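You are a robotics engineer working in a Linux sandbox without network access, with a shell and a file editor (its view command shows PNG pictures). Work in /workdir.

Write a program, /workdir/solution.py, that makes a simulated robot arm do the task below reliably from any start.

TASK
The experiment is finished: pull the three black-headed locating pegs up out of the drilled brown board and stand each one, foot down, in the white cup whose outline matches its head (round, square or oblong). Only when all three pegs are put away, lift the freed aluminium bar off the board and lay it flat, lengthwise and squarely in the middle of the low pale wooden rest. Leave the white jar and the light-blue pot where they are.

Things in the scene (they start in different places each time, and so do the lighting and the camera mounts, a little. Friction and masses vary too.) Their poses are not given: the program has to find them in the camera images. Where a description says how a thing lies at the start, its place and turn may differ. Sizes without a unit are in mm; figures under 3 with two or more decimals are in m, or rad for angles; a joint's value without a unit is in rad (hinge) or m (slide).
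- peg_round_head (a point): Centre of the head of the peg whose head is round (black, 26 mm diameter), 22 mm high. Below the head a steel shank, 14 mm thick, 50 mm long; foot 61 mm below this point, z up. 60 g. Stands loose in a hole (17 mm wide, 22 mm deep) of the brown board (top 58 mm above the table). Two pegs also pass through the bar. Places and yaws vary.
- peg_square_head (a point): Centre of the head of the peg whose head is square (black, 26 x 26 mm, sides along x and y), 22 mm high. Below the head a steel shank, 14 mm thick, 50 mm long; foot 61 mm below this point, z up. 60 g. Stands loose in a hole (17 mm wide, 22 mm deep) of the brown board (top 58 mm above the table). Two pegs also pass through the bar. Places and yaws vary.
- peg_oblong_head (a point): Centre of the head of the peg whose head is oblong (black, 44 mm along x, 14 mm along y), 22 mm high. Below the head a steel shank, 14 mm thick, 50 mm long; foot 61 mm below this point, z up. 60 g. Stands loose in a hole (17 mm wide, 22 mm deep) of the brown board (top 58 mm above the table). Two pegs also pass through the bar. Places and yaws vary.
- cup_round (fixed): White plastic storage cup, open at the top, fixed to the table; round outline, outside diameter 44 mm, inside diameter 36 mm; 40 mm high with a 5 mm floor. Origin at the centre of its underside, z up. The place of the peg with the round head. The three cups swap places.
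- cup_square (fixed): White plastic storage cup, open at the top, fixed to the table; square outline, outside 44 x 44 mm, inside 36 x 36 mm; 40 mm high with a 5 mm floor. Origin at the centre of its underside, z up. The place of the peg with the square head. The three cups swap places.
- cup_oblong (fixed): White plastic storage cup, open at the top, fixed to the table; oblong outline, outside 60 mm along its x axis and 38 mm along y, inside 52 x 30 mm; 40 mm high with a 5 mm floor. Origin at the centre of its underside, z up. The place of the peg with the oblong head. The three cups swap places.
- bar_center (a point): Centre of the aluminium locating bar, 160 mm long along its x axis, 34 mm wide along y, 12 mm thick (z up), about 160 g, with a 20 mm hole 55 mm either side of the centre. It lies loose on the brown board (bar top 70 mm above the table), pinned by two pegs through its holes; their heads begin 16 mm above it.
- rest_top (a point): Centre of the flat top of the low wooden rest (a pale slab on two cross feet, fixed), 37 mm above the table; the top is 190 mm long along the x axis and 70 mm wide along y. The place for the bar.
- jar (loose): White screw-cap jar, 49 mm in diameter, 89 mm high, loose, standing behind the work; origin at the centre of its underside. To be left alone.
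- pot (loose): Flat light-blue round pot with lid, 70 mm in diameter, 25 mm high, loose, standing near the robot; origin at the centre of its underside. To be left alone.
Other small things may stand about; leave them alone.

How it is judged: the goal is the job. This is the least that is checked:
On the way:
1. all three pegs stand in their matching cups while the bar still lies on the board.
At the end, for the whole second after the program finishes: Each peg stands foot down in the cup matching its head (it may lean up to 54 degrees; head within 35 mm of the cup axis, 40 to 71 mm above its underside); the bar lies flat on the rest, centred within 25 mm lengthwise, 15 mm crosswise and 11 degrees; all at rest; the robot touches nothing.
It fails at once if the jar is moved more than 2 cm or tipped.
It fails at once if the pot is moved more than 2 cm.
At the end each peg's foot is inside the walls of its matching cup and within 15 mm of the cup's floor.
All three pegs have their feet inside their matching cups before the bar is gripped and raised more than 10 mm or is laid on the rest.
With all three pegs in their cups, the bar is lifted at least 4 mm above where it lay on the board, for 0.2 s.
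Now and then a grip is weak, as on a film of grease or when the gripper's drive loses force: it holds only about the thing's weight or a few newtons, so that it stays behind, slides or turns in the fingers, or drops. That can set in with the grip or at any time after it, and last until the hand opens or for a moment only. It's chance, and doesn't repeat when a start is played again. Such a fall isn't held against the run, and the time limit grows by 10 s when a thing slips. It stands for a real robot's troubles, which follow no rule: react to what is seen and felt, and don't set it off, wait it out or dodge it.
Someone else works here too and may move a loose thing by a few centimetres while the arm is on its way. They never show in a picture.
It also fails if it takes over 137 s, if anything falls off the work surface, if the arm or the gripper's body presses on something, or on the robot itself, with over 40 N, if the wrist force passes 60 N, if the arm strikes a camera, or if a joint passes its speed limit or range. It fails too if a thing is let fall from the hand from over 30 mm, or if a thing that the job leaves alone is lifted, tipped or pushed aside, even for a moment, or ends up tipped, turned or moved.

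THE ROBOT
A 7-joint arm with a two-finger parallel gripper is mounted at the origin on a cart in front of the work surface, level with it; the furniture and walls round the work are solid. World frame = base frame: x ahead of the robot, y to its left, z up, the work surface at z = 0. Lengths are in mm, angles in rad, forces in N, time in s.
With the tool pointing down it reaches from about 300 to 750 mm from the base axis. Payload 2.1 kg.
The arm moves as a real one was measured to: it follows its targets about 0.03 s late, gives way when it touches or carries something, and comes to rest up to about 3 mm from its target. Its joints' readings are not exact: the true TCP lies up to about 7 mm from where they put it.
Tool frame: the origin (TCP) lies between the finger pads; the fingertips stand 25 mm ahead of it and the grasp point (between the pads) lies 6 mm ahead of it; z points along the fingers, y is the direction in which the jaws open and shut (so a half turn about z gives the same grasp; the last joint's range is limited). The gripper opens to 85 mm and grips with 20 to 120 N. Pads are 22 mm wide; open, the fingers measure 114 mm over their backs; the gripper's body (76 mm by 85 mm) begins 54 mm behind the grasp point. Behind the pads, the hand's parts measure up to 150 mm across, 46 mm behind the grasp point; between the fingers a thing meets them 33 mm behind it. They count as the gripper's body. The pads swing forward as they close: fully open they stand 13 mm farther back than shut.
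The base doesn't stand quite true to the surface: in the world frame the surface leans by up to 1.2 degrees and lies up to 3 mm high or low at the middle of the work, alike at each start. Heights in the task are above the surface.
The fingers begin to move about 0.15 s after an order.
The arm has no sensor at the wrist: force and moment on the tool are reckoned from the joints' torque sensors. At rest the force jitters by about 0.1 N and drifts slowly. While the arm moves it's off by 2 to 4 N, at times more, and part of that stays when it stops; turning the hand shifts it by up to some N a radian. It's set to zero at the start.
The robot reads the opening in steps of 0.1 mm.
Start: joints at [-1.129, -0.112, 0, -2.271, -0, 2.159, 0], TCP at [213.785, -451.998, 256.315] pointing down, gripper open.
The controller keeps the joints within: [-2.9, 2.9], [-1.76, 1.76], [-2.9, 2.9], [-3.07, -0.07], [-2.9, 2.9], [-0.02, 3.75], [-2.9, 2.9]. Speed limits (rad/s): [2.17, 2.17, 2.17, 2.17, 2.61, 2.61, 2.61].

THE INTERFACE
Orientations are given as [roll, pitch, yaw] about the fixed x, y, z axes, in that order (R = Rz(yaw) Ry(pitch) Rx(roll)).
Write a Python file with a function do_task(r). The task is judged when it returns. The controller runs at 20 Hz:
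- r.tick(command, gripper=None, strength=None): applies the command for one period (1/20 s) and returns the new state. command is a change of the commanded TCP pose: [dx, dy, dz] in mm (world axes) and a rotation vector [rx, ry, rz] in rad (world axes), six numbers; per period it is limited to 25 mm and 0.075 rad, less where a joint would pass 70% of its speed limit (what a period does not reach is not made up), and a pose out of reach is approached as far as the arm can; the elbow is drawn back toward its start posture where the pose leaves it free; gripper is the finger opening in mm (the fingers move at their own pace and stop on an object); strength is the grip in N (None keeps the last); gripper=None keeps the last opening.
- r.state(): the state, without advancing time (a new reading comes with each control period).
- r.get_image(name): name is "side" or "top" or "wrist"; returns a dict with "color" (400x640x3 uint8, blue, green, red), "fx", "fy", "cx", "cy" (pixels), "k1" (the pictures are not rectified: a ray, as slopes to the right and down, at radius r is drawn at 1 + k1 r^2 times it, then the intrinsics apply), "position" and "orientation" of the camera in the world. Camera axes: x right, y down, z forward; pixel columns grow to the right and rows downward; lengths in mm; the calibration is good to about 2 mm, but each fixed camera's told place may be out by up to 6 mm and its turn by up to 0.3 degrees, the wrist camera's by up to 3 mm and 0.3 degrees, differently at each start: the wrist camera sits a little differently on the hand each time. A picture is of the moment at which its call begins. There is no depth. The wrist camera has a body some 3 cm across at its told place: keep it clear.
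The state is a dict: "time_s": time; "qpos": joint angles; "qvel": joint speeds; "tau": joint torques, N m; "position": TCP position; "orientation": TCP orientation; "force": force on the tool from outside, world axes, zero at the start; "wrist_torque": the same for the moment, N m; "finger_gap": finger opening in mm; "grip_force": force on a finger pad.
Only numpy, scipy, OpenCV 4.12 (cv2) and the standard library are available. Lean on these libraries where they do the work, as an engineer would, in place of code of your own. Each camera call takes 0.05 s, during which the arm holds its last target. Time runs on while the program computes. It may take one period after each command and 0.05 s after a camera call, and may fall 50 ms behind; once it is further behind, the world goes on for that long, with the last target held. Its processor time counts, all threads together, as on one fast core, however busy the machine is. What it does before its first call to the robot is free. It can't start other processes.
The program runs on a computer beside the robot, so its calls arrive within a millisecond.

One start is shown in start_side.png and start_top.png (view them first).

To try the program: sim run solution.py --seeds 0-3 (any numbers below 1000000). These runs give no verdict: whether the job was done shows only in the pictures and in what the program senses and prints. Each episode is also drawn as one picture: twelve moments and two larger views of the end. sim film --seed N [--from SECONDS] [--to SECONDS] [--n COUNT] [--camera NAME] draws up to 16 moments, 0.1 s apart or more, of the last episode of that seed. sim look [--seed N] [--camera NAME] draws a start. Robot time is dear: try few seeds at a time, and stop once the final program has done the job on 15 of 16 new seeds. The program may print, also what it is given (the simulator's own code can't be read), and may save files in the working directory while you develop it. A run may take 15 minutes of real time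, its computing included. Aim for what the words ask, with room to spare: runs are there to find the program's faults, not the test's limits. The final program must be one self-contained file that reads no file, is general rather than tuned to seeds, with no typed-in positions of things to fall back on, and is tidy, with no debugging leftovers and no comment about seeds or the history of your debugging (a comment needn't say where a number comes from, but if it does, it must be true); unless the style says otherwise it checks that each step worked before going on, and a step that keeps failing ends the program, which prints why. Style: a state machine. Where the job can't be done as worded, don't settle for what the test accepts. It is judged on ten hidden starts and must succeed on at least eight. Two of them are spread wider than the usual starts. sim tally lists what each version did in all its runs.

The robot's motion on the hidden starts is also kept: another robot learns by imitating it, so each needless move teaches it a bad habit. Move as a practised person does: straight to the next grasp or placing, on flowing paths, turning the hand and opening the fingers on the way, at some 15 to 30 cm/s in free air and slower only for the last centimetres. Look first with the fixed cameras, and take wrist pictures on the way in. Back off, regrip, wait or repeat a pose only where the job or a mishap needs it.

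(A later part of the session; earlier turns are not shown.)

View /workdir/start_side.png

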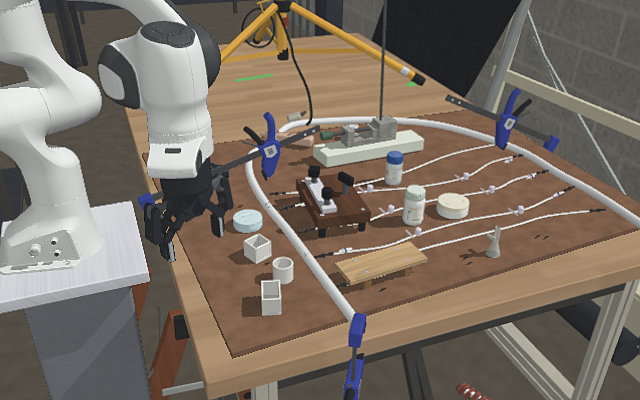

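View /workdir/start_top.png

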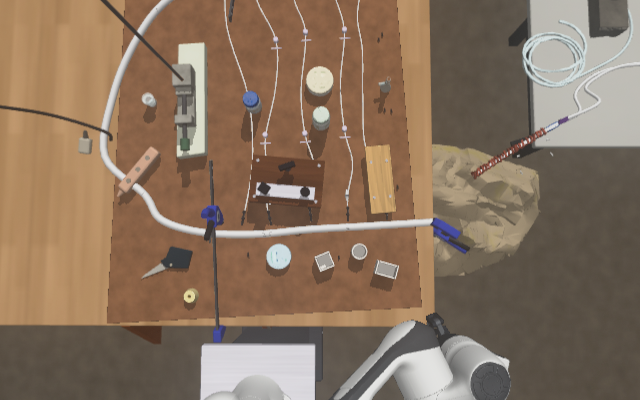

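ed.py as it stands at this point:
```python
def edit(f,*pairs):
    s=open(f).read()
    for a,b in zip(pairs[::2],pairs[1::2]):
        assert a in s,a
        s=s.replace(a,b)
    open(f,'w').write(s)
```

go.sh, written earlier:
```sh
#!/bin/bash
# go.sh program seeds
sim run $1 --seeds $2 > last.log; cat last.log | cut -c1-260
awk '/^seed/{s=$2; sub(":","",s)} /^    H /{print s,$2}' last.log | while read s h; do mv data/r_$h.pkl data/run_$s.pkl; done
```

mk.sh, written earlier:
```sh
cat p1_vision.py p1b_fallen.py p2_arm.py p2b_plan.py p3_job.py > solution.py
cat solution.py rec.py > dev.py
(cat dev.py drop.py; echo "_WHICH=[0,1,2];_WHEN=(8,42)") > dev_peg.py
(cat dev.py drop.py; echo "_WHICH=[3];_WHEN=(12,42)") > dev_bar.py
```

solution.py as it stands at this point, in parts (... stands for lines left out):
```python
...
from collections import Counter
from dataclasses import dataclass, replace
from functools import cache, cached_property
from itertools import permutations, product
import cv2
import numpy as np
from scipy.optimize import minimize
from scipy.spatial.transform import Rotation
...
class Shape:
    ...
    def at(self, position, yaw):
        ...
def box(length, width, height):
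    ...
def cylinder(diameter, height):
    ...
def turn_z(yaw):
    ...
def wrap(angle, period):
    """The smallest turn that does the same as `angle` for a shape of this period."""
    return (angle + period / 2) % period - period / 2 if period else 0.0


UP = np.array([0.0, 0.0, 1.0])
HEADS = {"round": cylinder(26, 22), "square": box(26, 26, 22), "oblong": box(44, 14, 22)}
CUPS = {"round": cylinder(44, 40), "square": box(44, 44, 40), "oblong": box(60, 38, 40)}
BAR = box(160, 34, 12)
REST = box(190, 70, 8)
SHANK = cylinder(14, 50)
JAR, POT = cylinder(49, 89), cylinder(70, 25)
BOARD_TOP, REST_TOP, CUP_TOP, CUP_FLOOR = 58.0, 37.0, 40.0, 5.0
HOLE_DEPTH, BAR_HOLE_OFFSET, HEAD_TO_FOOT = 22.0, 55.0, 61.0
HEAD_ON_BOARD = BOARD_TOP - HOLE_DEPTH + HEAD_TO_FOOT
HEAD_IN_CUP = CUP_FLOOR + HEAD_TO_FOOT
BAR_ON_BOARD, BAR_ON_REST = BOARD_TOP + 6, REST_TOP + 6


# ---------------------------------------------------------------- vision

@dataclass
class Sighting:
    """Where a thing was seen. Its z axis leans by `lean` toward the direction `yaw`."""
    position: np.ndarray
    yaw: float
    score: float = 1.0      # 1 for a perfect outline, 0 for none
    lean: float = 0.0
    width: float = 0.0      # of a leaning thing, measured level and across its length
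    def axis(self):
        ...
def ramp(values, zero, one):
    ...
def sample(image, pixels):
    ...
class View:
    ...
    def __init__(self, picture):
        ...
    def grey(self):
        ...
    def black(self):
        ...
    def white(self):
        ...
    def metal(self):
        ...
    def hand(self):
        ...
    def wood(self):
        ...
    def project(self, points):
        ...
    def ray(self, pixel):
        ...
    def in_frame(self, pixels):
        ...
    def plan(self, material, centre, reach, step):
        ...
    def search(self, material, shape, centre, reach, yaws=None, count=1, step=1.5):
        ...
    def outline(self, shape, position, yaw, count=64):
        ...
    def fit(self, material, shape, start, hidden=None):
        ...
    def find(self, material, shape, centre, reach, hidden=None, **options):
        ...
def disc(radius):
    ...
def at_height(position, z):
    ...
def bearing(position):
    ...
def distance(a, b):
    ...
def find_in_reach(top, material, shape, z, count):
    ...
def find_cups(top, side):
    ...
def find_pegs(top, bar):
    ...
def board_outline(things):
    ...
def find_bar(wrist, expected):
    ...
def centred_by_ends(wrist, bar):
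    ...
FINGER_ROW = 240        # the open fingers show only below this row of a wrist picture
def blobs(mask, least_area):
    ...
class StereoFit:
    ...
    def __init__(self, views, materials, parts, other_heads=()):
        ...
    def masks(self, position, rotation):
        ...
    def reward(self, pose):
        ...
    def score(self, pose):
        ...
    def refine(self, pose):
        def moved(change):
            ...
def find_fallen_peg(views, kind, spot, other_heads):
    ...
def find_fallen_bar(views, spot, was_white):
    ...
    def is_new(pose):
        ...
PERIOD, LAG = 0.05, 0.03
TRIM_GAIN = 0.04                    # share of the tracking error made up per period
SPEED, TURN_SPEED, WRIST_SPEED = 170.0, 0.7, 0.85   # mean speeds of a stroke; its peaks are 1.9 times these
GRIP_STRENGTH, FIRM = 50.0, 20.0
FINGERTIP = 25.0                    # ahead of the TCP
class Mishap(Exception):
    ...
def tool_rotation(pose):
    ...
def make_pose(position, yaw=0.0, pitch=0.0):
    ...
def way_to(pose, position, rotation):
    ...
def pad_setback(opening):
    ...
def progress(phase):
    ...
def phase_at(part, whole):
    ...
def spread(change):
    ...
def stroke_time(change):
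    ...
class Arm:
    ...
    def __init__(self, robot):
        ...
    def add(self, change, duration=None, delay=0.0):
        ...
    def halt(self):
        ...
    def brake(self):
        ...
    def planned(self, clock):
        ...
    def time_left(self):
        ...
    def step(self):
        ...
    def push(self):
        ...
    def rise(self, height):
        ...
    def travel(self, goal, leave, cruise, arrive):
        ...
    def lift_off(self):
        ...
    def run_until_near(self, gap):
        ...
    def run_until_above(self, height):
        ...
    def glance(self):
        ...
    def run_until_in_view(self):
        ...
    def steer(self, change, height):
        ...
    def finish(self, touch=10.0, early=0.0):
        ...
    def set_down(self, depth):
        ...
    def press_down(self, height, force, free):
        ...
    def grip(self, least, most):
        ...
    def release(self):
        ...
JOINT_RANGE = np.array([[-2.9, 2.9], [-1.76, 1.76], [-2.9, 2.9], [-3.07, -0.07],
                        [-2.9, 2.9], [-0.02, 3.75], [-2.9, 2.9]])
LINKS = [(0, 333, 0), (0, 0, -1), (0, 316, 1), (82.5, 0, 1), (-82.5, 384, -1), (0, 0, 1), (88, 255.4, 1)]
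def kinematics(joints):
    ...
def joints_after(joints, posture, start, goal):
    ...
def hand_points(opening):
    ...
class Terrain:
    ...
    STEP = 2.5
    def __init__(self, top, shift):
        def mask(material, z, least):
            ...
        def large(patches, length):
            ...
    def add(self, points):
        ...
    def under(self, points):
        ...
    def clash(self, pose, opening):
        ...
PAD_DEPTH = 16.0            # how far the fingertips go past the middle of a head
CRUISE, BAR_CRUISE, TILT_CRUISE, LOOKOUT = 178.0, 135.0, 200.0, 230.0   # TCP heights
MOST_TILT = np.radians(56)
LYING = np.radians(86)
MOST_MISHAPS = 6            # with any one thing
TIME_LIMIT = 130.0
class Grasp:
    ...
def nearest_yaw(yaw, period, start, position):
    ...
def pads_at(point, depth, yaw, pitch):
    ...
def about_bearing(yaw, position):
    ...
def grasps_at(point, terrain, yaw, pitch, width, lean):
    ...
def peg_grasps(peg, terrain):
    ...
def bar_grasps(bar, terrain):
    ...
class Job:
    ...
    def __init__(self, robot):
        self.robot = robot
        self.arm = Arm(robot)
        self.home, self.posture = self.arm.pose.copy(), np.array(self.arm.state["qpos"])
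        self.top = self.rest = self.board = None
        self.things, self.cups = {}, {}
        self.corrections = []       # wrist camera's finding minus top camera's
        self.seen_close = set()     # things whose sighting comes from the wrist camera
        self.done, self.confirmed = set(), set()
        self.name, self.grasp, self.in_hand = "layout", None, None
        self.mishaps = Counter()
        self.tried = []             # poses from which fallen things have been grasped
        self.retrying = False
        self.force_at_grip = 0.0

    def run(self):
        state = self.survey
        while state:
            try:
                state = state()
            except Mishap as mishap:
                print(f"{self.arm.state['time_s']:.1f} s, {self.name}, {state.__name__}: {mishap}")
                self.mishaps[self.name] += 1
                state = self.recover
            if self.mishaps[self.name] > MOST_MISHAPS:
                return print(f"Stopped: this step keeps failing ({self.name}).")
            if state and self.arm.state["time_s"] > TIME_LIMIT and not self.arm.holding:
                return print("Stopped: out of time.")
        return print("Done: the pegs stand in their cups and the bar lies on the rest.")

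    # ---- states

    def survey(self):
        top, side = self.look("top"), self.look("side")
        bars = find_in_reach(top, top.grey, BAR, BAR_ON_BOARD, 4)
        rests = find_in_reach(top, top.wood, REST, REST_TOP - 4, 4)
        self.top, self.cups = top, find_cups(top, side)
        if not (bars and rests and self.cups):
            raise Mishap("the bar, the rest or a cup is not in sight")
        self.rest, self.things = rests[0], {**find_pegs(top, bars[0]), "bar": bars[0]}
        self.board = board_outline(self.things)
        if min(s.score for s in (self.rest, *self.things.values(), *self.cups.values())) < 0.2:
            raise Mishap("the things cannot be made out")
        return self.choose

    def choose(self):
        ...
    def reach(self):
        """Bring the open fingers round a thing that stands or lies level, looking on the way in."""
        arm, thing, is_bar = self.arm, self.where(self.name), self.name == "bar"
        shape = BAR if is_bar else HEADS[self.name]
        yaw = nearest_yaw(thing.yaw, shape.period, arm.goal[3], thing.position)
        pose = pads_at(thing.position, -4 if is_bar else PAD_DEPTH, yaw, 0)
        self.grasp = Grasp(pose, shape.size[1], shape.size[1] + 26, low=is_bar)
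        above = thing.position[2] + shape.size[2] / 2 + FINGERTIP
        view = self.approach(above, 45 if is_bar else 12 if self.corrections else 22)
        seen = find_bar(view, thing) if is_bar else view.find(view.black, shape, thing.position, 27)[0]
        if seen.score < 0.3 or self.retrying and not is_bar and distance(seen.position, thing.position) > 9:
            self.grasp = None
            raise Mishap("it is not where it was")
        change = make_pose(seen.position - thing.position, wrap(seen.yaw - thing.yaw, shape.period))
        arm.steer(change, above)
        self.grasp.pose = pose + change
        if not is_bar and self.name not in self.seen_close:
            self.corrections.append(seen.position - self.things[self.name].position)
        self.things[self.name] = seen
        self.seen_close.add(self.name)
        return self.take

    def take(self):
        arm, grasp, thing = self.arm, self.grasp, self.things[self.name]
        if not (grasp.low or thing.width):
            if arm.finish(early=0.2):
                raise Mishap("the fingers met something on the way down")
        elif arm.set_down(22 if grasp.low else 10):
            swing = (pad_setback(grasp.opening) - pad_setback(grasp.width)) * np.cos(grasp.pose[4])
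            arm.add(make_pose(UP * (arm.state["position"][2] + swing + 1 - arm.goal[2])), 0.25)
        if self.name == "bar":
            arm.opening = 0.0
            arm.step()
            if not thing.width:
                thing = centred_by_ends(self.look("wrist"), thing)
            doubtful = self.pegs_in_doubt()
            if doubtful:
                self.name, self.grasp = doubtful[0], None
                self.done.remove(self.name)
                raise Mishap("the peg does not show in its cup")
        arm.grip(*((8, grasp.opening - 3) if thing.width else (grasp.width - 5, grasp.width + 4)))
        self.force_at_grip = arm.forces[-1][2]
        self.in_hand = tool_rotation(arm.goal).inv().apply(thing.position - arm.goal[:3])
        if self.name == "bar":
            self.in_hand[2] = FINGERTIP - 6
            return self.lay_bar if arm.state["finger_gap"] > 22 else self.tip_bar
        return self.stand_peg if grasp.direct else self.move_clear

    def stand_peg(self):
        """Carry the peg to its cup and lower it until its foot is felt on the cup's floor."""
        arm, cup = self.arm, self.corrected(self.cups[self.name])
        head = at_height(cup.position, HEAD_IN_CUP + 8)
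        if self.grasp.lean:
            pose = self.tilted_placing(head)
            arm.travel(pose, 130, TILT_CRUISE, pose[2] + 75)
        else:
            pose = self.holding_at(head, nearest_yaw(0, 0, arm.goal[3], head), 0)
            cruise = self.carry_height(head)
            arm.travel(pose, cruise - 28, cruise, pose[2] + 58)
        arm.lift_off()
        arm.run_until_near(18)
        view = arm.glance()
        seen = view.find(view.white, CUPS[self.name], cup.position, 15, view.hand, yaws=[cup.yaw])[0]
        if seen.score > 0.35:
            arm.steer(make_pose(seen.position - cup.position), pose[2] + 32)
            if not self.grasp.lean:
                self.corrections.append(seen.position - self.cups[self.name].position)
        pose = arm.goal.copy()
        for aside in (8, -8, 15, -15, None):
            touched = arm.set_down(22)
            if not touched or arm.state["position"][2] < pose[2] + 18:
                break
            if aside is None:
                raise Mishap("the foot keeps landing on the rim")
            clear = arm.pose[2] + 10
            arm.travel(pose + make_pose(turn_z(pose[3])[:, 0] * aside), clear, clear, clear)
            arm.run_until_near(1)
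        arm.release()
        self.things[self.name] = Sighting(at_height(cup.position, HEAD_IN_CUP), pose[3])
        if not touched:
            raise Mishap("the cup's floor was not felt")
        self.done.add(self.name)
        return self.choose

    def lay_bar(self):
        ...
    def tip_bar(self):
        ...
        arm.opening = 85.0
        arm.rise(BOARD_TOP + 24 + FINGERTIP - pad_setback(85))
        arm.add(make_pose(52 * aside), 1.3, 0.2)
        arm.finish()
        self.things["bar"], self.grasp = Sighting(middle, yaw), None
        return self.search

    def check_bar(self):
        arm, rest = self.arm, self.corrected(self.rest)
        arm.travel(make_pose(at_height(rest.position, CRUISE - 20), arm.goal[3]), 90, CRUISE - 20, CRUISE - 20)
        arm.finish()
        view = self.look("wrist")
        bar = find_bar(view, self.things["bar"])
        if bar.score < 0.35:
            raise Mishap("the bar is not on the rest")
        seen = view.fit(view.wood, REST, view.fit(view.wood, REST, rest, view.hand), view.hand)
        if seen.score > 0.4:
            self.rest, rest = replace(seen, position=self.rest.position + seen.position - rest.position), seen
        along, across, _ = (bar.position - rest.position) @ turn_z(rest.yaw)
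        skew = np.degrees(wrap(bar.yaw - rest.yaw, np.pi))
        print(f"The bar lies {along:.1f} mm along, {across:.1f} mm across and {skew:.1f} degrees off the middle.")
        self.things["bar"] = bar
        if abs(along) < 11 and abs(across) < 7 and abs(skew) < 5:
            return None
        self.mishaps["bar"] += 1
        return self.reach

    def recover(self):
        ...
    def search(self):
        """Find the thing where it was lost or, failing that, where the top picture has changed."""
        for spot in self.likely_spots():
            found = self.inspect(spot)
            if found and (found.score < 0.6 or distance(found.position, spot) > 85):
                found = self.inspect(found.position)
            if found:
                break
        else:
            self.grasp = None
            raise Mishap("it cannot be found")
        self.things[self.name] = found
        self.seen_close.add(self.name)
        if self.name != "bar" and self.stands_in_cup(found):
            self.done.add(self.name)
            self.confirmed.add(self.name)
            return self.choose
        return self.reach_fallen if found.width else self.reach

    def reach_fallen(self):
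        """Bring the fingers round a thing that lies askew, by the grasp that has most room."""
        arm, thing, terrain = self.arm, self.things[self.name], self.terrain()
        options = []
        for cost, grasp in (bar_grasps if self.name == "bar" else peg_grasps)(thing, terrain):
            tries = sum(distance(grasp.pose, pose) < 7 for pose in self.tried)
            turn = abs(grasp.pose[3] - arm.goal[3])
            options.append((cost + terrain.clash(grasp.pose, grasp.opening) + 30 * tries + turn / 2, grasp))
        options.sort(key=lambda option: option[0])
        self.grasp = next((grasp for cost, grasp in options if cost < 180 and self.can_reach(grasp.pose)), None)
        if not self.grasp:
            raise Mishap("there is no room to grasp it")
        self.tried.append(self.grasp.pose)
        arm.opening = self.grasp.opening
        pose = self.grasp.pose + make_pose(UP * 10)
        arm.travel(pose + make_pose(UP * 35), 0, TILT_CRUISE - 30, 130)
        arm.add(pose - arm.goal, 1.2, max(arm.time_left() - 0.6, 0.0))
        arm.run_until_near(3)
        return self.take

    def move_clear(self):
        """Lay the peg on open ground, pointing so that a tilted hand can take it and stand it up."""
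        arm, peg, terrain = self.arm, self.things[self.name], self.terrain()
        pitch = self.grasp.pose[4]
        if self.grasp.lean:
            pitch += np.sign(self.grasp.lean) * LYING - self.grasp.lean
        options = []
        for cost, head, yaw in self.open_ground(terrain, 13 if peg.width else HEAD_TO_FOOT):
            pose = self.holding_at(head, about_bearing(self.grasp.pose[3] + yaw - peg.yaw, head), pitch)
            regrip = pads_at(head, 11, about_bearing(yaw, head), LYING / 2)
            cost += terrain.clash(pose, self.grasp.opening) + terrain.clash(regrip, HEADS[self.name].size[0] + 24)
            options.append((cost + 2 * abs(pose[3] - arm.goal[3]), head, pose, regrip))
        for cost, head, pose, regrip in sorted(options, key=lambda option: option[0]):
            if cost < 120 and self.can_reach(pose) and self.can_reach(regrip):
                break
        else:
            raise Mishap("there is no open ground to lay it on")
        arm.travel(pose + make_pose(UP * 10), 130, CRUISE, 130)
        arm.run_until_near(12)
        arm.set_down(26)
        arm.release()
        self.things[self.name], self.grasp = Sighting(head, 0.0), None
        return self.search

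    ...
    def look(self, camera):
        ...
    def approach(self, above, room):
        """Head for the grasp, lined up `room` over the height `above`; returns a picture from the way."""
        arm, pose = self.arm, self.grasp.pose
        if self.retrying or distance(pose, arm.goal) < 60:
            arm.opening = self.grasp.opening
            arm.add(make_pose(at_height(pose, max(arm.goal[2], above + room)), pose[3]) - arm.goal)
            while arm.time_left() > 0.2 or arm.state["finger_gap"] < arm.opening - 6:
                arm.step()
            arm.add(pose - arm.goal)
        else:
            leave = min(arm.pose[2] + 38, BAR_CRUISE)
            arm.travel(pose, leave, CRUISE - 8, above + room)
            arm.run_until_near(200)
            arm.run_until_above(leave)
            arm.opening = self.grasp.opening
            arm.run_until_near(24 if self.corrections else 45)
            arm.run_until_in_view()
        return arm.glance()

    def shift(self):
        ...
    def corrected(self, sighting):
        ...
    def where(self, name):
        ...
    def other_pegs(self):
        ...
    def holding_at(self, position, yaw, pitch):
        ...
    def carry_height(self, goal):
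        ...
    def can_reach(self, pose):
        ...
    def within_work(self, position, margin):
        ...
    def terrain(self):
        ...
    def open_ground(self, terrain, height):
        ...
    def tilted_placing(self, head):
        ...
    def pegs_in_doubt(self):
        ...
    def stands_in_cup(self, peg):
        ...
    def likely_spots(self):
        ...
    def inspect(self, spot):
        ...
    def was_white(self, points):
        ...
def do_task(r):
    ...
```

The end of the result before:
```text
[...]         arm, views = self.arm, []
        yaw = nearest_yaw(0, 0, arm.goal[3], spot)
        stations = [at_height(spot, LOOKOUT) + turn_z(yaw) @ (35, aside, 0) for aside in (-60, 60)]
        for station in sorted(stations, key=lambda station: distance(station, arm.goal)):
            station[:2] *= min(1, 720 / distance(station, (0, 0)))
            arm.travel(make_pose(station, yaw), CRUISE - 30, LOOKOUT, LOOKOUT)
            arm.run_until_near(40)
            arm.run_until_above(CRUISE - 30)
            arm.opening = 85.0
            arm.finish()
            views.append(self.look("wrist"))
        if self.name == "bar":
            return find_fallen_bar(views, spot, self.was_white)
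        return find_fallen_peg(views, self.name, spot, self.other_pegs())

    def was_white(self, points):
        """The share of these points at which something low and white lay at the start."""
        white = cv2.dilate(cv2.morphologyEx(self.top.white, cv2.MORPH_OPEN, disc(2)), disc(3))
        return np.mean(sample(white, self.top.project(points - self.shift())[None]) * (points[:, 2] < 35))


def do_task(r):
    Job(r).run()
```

```bash
cd /workdir; python3 - <<'E'
from ed import edit
edit('p3_job.py',"< pose[2] + 18:","< pose[2] + 22:",
'''                raise Mishap("the peg does not show in its cup")
''','''                raise Mishap("the peg does not show in its cup")
            self.confirmed.update(HEADS)
''',"    def take(self):\n",'''    def take(self):
        """Finish the descent and grip. The bar is only taken once the cameras show the pegs put away."""
''',"    def survey(self):\n",'''    def survey(self):
        """Find everything in the fixed cameras' pictures."""
''',"    def check_bar(self):\n",'''    def check_bar(self):
        """Rise clear and measure how the bar lies on the rest; lay it again if it is off the middle."""
''',"Sighting(head, 0.0), None\n","Sighting(head, 0.0), None\n        self.tried.clear()\n",
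"        return self.reach_fallen if",'''        if self.name == "bar" and found.width > 28 and distance(found.position, self.corrected(self.rest).position) < 8:
            self.things["bar"], self.grasp = Sighting(at_height(found.position, BAR_ON_REST), found.yaw), None
            return self.check_bar
        return self.reach_fallen if''',
"        self.done, self.confirmed = set(), set()\n        self.name, self.grasp, self.in_hand = \"layout\", None, None\n",
'''        self.done = set()           # pegs put in their cups
        self.confirmed = set()      # pegs since seen there
        self.name = "layout"        # what is being worked on: then a peg's kind, or "bar"
        self.grasp = None
        self.in_hand = None         # the held thing's centre in the tool frame
''','''                return print(f"Stopped: this step keeps failing ({self.name}).")''','''                print(f"Stopped: too many mishaps with the {self.name}{' peg' * (self.name in HEADS)}.")
                return''','''                return print("Stopped: out of time.")''','''                print("Stopped: out of time.")
                return''',"return print(\"Done","print(\"Done",
"or self.retrying and not is_bar and distance(seen.position, thing.position) > 9:","or (self.retrying and not is_bar and distance(seen.position, thing.position) > 9):",
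"        view = self.approach(above, 45 if is_bar else 12 if self.corrections else 22)\n","        room = 12 if self.corrections else 22       # the first correction is the largest\n        view = self.approach(above, 45 if is_bar else room)\n",
"            arm.opening = self.grasp.opening\n            arm.run_until_near(24","            arm.opening = self.grasp.opening\n            arm.run_until_near(24")
edit('p1_vision.py',"# of a leaning thing, measured level and across its length","# of a thing that lies askew, level and across its length; otherwise 0")
E
sh mk.sh; python3 -m pyflakes solution.py; sed -i 's/_WHEN=(8,42)/_WHEN=(8,32)/' dev_peg.py; ./go.sh dev_peg.py 300-305 | grep -v "drawn\|after \(reach \|lay\|check\|take\|stand\)"
cat dev.py - > dev_tip.py <<'E'
_tk=Job.take
def take(s):
    n=_tk(s)
    if s.name=='bar' and not hasattr(s,'tipped'): s.tipped=1; return s.tip_bar
    return n
Job.take=take
E
./go.sh dev_tip.py 306; sed -i 's/_WHEN=(12,42)/_WHEN=(17,28)/' dev_bar.py; ./go.sh dev_bar.py 307-309 | grep -v drawn
```

```text
seed 300: ran (37.34 s, 6.19 s of it while the program computed)
  peaks (forces smoothed over 0.04 s; joint_speed as a share of its limit): {'wrist_N': 4.86, 'joint_speed': 0.4}
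    DROP plan (2, 13)
    17.8 s, square, stand_peg: it slipped out of the fingers
       22.9 after search square [ 444.75 -111.75  230.     -1.89    0.  ] Sighting(position=([512.92, -97.43,  15.22]), yaw=(-2.01), score=0.82, lean=(1.46), width=(26.35))
       22.9 after reach_fallen square [ 444.75 -111.75  230.     -1.89    0.  ] None
    22.9 s, square, reach_fallen: there is no room to grasp it
       25.3 after search square [ 558.79 -149.6   230.     -1.89    0.  ] Sighting(position=([512.87, -97.28,  16.19]), yaw=(-2.02), score=0.81, lean=(1.46), width=(26.02))
       25.3 after reach_fallen square [ 558.79 -149.6   230.     -1.89    0.  ] None
    25.3 s, square, reach_fallen: there is no room to grasp it
       27.7 after search square [ 444.88 -111.52  230.     -1.89    0.  ] Sighting(position=([512.87, -97.2 ,  15.96]), yaw=(-2.02), score=0.82, lean=(1.46), width=(26.41))
       27.7 after reach_fallen square [ 444.88 -111.52  230.     -1.89    0.  ] None
    27.7 s, square, reach_fallen: there is no room to grasp it
       30.1 after search square [ 558.73 -149.37  230.     -1.89    0.  ] Sighting(position=([512.85, -97.18,  15.96]), yaw=(-2.02), score=0.81, lean=(1.46), width=(26.26))
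       30.1 after reach_fallen square [ 558.73 -149.37  230.     -1.89    0.  ] None
    30.1 s, square, reach_fallen: there is no room to grasp it
       32.4 after search square [ 444.87 -111.43  230.     -1.89    0.  ] Sighting(position=([513.08, -97.21,  15.7 ]), yaw=(-2.02), score=0.81, lean=(1.46), width=(26.73))
       32.4 after reach_fallen square [ 444.87 -111.43  230.     -1.89    0.  ] None
    32.4 s, square, reach_fallen: there is no room to grasp it
       34.9 after search square [ 558.95 -149.38  230.     -1.89    0.  ] Sighting(position=([512.9 , -97.21,  15.94]), yaw=(-2.02), score=0.81, lean=(1.46), width=(26.29))
       34.9 after reach_fallen square [ 558.95 -149.38  230.     -1.89    0.  ] None
    34.9 s, square, reach_fallen: there is no room to grasp it
    Stopped: too many mishaps with the square peg.
seed 301: ran (49.99 s, 5.29 s of it while the program computed)
  peaks (forces smoothed over 0.04 s; joint_speed as a share of its limit): {'wrist_N': 4.85, 'joint_speed': 0.33}
    DROP plan (0, 8)
    4.6 s, square, stand_peg: it slipped out of the fingers
    17.0 s, round, reach: it is not where it was
       21.1 after search round [ 610.11 -181.14  230.     -0.67    0.  ] Sighting(position=([ 620.13, -112.26,   94.57]), yaw=(2.42), score=0.44, lean=0.0, width=0.0)
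    22.2 s, round, reach: it is not where it was
       26.2 after search round [ 610.19 -181.12  230.     -0.67    0.  ] Sighting(position=([ 620.19, -112.27,   94.37]), yaw=(1.78), score=0.48, lean=0.0, width=0.0)
    27.4 s, round, reach: it is not where it was
       31.5 after search round [ 610.19 -180.98  230.     -0.67    0.  ] Sighting(position=([ 620.26, -112.31,   94.18]), yaw=(-3.06), score=0.50, lean=0.0, width=0.0)
    32.7 s, round, reach: it is not where it was
       36.8 after search round [ 610.1  -181.    230.     -0.67    0.  ] Sighting(position=([ 620.16, -112.16,   94.96]), yaw=(2.23), score=0.49, lean=0.0, width=0.0)
    38.0 s, round, reach: it is not where it was
       42.1 after search round [ 610.14 -181.01  230.     -0.67    0.  ] Sighting(position=([ 620.16, -112.43,   94.6 ]), yaw=(0.66), score=0.48, lean=0.0, width=0.0)
    43.3 s, round, reach: it is not where it was
       47.4 after search round [ 610.15 -180.97  230.     -0.67    0.  ] Sighting(position=([ 620.01, -112.29,   94.69]), yaw=(1.31), score=0.49, lean=0.0, width=0.0)
    48.5 s, round, reach: it is not where it was
    Stopped: too many mishaps with the round peg.
seed 302: ran (62.91 s, 6.56 s of it while the program computed)
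  peaks (forces smoothed over 0.04 s; joint_speed as a share of its limit): {'wrist_N': 10.95, 'joint_speed': 0.7}
    DROP plan (2, 29)
    18.1 s, oblong, stand_peg: it slipped out of the fingers
       23.6 after search oblong [ 311.84 -294.    230.     -1.79    0.  ] Sighting(position=([ 380.25, -271.75,    6.14]), yaw=(-2.75), score=0.76, lean=(1.49), width=(43.38))
       27.0 after reach_fallen oblong [ 413.51 -257.93  133.86   -2.73    0.  ] Grasp(pose=([ 415.28, -257.3 ,   27.  ,   -2.75,    0.  ]), width=14, opening=38, lean=(1.49), low=np.True_, direct=False)
       29.6 after move_clear oblong [ 415.28 -257.3    59.51   -2.75    0.  ]
    29.6 s, oblong, move_clear: it slipped out of the fingers
       32.5 after search oblong [ 314.35 -249.79  230.     -2.42    0.  ] Sighting(position=([ 380.89, -276.05,    9.56]), yaw=(-2.74), score=0.75, lean=(1.49), width=(43.35))
       35.6 after reach_fallen oblong [ 425.51 -256.85  130.78   -2.74    0.  ] Grasp(pose=([ 426.96, -256.94,   27.  ,   -2.75,    0.  ]), width=14, opening=38, lean=(1.49), low=np.True_, direct=False)
       42.5 after move_clear oblong [ 360.92 -190.42   30.     -0.35    0.  ]
       45.5 after search oblong [ 461.15 -163.05  230.     -0.35    0.  ] Sighting(position=([ 406.25, -209.27,   13.22]), yaw=(-0.35), score=0.66, lean=(1.44), width=(39.29))
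       47.4 after reach_fallen oblong [ 415.31 -211.15  132.76   -0.36    0.72] Grasp(pose=([ 414.27, -212.24,   27.94,   -0.36,    0.73]), width=(39.29), opening=(63.29), lean=(1.44), low=np.True_, direct=np.True_)
    The bar lies 2.4 mm along, 1.0 mm across and -0.2 degrees off the middle.
    0.84/5 0.76/1 0.81/1 0.64/4 0.72/0 0.87/7 0.88/1 0.86/0
    Done: the pegs stand in their cups and the bar lies on the rest.
seed 303: ran (61.92 s, 3.12 s of it while the program computed)
  peaks (forces smoothed over 0.04 s; joint_speed as a share of its limit): {'wrist_N': 23.58, 'joint_speed': 0.67}
    DROP plan (1, 22)
    4.0 s, square, stand_peg: the grip went weak
    7.3 s, square, stand_peg: it slipped out of the fingers
       13.1 after search square [ 354.04 -383.35  230.     -0.6     0.  ] Sighting(position=([ 359.23, -313.18,   12.97]), yaw=(-2.45), score=0.87, lean=(1.46), width=(28.07))
       14.9 after reach_fallen square [ 377.97 -299.02  132.03   -0.88    0.  ] Grasp(pose=([ 378.43, -297.4 ,   27.  ,   -0.88,    0.  ]), width=72, opening=85, lean=0, low=np.True_, direct=False)
       21.9 after move_clear square [ 417.25 -241.41   22.37   -2.97    0.  ]
       24.8 after search square [ 344.65 -204.17  230.     -2.28    0.  ] Sighting(position=([ 414.72, -219.42,   16.03]), yaw=(1.71), score=0.84, lean=(1.47), width=(29.62))
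       30.8 after reach_fallen square [ 412.63 -210.88  147.48    1.67    0.72] Grasp(pose=([ 413.48, -210.96,   27.94,    1.72,    0.73]), width=(29.62), opening=(41.62), lean=(1.47), low=np.True_, direct=np.True_)
    The bar lies 0.9 mm along, 2.3 mm across and -0.9 degrees off the middle.
    0.82/5 0.91/9 0.80/2 0.69/4 0.77/1 0.63/3 0.84/2 0.86/1
    Done: the pegs stand in their cups and the bar lies on the rest.
seed 304: ran (31.49 s, 0.24 s of it while the program computed)
  peaks (forces smoothed over 0.04 s; joint_speed as a share of its limit): {'wrist_N': 10.06, 'joint_speed': 0.61}
    DROP plan (0, 16)
    4.1 s, square, stand_peg: the grip went weak
    The bar lies 1.5 mm along, -1.9 mm across and -0.3 degrees off the middle.
    0.83/6 0.65/2 0.82/2 0.75/1 0.79/2 0.79/2 0.87/1 0.85/2
    Done: the pegs stand in their cups and the bar lies on the rest.
seed 305: ran (34.9 s, 1.15 s of it while the program computed)
  peaks (forces smoothed over 0.04 s; joint_speed as a share of its limit): {'wrist_N': 12.66, 'joint_speed': 0.6}
    DROP plan (0, 28)
    5.8 s, oblong, stand_peg: it slipped out of the fingers
       8.4 after search oblong [ 498.61 -264.6   230.     -1.07    0.  ] Sighting(position=([ 409.29, -302.16,   52.47]), yaw=(-1.87), score=0.70, lean=(0.68), width=(42.25))
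    The bar lies -30.1 mm along, 1.5 mm across and -0.8 degrees off the middle.
    0.74/9 0.69/1 0.85/2 0.72/1 0.74/2 0.73/0 0.88/1 0.74/33
    The bar lies -0.1 mm along, 0.2 mm across and 0.1 degrees off the middle.
    0.78/1 0.85/1
    Done: the pegs stand in their cups and the bar lies on the rest.
6 run
seed 306: ran (34.26 s, 1.61 s of it while the program computed)
  peaks (forces smoothed over 0.04 s; joint_speed as a share of its limit): {'wrist_N': 11.28, 'joint_speed': 0.6}
    The bar lies -2.2 mm along, 0.3 mm across and -0.4 degrees off the middle.
    0.82/5 0.77/1 0.81/2 0.76/1 0.78/1 0.70/2 0.89/1 0.84/3
    Done: the pegs stand in their cups and the bar lies on the rest.
seed 306 drawn, picture: /workdir/pics/film_88_306.png
1 run
seed 307: ran (72.88 s, 6.83 s of it while the program computed)
  peaks (forces smoothed over 0.04 s; joint_speed as a share of its limit): {'wrist_N': 32.4, 'joint_speed': 0.6}
    DROP plan (3, 23)
    24.7 s, bar, lay_bar: it slipped out of the fingers
       27.3 after search bar [ 655.28 -212.98  230.     -0.13    0.  ] Sighting(position=([ 623.11, -283.14,   23.94]), yaw=(0.13), score=0.79, lean=(0.00), width=(12.58))
       29.3 after reach_fallen bar [ 658.73 -276.64  133.09    0.12    0.01] Grasp(pose=([ 658.83, -278.42,   32.64,    0.13,    0.01]), width=(12.58), opening=(36.58), lean=(0.00), low=True, direct=True)
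       31.2 after take bar [ 658.83 -278.42   30.29    0.13    0.01] 15.9 [-35.97  -0.    19.  ]
    31.5 s, bar, tip_bar: the hand ran into something
       35.1 after search bar [ 649.96 -219.07  230.      0.13    0.  ] Sighting(position=([ 621.26, -274.94,   22.25]), yaw=(0.06), score=0.78, lean=(0.02), width=(12.24))
       37.0 after reach_fallen bar [ 634.   -271.82  136.12    0.07    0.02] Grasp(pose=([ 633.3 , -274.13,   30.97,    0.07,    0.02]), width=(12.24), opening=(36.24), lean=(0.02), low=True, direct=True)
       39.0 after take bar [ 633.3  -274.13   30.36    0.07    0.02] 17.06 [-11.87  -0.    19.  ]
    39.3 s, bar, tip_bar: the hand ran into something
       43.0 after search bar [ 643.06 -323.84  230.      0.07    0.  ] Sighting(position=([ 621.84, -268.68,   18.84]), yaw=(-0.12), score=0.63, lean=(-0.02), width=(13.41))
       45.3 after reach_fallen bar [ 622.75 -271.19  137.37   -0.12   -0.02] Grasp(pose=([ 621.78, -268.68,   27.85,   -0.13,   -0.02]), width=(13.41), opening=(37.41), lean=(-0.02), low=True, direct=True)
       47.2 after take bar [ 621.78 -268.68   30.17   -0.13   -0.02] 14.84 [-0.18  0.   19.  ]
    47.5 s, bar, tip_bar: the hand ran into something
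       51.4 after search bar [ 640.74 -328.41  230.     -0.13    0.  ] Sighting(position=([ 622.21, -268.24,   20.12]), yaw=(-0.13), score=0.67, lean=(0.00), width=(13.13))
       53.3 after reach_fallen bar [ 611.35 -268.66  135.23   -0.14    0.  ] Grasp(pose=([ 610.33, -266.6 ,   29.18,   -0.14,    0.  ]), width=(13.13), opening=(37.13), lean=(0.00), low=True, direct=True)
       55.2 after take bar [ 610.33 -266.6    30.12   -0.14    0.  ] 15.47 [12.03 -0.   19.  ]
    55.5 s, bar, tip_bar: the hand ran into something
       59.3 after search bar [ 665.06 -213.57  230.     -0.14    0.  ] Sighting(position=([ 622.07, -268.26,   19.63]), yaw=(-0.13), score=0.68, lean=(-0.01), width=(13.42))
       61.2 after reach_fallen bar [ 600.54 -263.23  136.99   -0.14   -0.01] Grasp(pose=([ 598.25, -264.98,   28.31,   -0.14,   -0.01]), width=(13.42), opening=(37.42), lean=(-0.01), low=True, direct=True)
       63.1 after take bar [ 598.25 -264.98   30.04   -0.14   -0.01] 16.21 [23.89 -0.   19.  ]
    63.4 s, bar, tip_bar: the hand ran into something
       67.3 after search bar [ 664.92 -213.6   230.     -0.14    0.  ] Sighting(position=([ 621.98, -268.4 ,   20.76]), yaw=(-0.14), score=0.68, lean=(-0.00), width=(13.11))
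       69.2 after reach_fallen bar [ 646.12 -270.59  130.08   -0.14   -0.  ] Grasp(pose=([ 645.73, -271.77,   29.89,   -0.14,   -0.01]), width=(13.11), opening=(37.11), lean=(-0.00), low=True, direct=True)
       71.2 after take bar [ 645.73 -271.77   30.18   -0.14   -0.01] 14.73 [-24.03  -0.    19.  ]
    71.5 s, bar, tip_bar: the hand ran into something
    Stopped: too many mishaps with the bar.
seed 308: ran (42.88 s, 2.33 s of it while the program computed)
  peaks (forces smoothed over 0.04 s; joint_speed as a share of its limit): {'wrist_N': 11.19, 'joint_speed': 0.6}
    DROP plan (3, 20)
    23.9 s, bar, lay_bar: it slipped out of the fingers
       29.4 after search bar [ 561.65 -283.13  230.     -0.29    0.  ] Sighting(position=([ 543.32, -215.12,   17.04]), yaw=(2.91), score=0.62, lean=(0.01), width=(35.29))
       31.5 after reach_fallen bar [ 509.47 -208.93  134.23   -0.23   -0.01] Grasp(pose=([ 508.19, -207.11,   27.  ,   -0.22,   -0.01]), width=(35.29), opening=(47.29), lean=(-0.01), low=True, direct=True)
       33.4 after take bar [ 508.19 -207.11   28.21   -0.22   -0.01] 32.86 [35.9 -0.  19. ]
       35.9 after lay_bar bar [ 547.45 -342.69   61.51    0.12    0.  ]
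    The bar lies 28.2 mm along, 8.1 mm across and 3.9 degrees off the middle.
       36.9 after check_bar bar [ 583.11 -338.55  158.      0.12    0.  ]
    0.83/3 0.63/1 0.85/2 0.72/2 0.75/1 0.66/2 0.89/1 0.90/27
       37.3 after reach bar [ 607.24 -333.78  157.6     0.19    0.  ]
       38.9 after take bar [ 608.28 -333.97   66.19    0.19    0.  ] 32.54 [ 1.5 -0.  19. ]
       40.4 after lay_bar bar [ 579.46 -345.27   65.12    0.12    0.  ]
    The bar lies -2.3 mm along, -2.4 mm across and 0.0 degrees off the middle.
       41.4 after check_bar bar [ 580.95 -345.09  158.      0.12    0.  ]
    0.88/2 0.87/3
    Done: the pegs stand in their cups and the bar lies on the rest.
seed 309: ran (35.18 s, 2.38 s of it while the program computed)
  peaks (forces smoothed over 0.04 s; joint_speed as a share of its limit): {'wrist_N': 13.72, 'joint_speed': 0.61}
    DROP plan (3, 17)
    23.3 s, bar, lay_bar: it slipped out of the fingers
       25.7 after search bar [ 619.   -136.63  230.     -0.39    0.  ] Sighting(position=([ 564.48, -193.74,   67.53]), yaw=(2.16), score=0.82, lean=(0.01), width=(34.77))
       28.8 after reach_fallen bar [ 565.81 -192.28  121.66   -0.97   -0.01] Grasp(pose=([ 564.45, -193.7 ,   85.  ,   -0.98,   -0.01]), width=(34.77), opening=(58.77), lean=(-0.01), low=True, direct=True)
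       30.2 after take bar [ 564.45 -193.7    86.62   -0.98   -0.01] 32.43 [-0.22 -0.   19.  ]
       32.7 after lay_bar bar [ 618.8  -336.53   61.27    0.19    0.  ]
    The bar lies -3.3 mm along, 1.0 mm across and -0.8 degrees off the middle.
       33.7 after check_bar bar [ 618.57 -336.57  158.      0.19    0.  ]
    0.84/11 0.77/1 0.81/1 0.68/2 0.67/2 0.84/0 0.87/1 0.83/4
    Done: the pegs stand in their cups and the bar lies on the rest.
3 run
```

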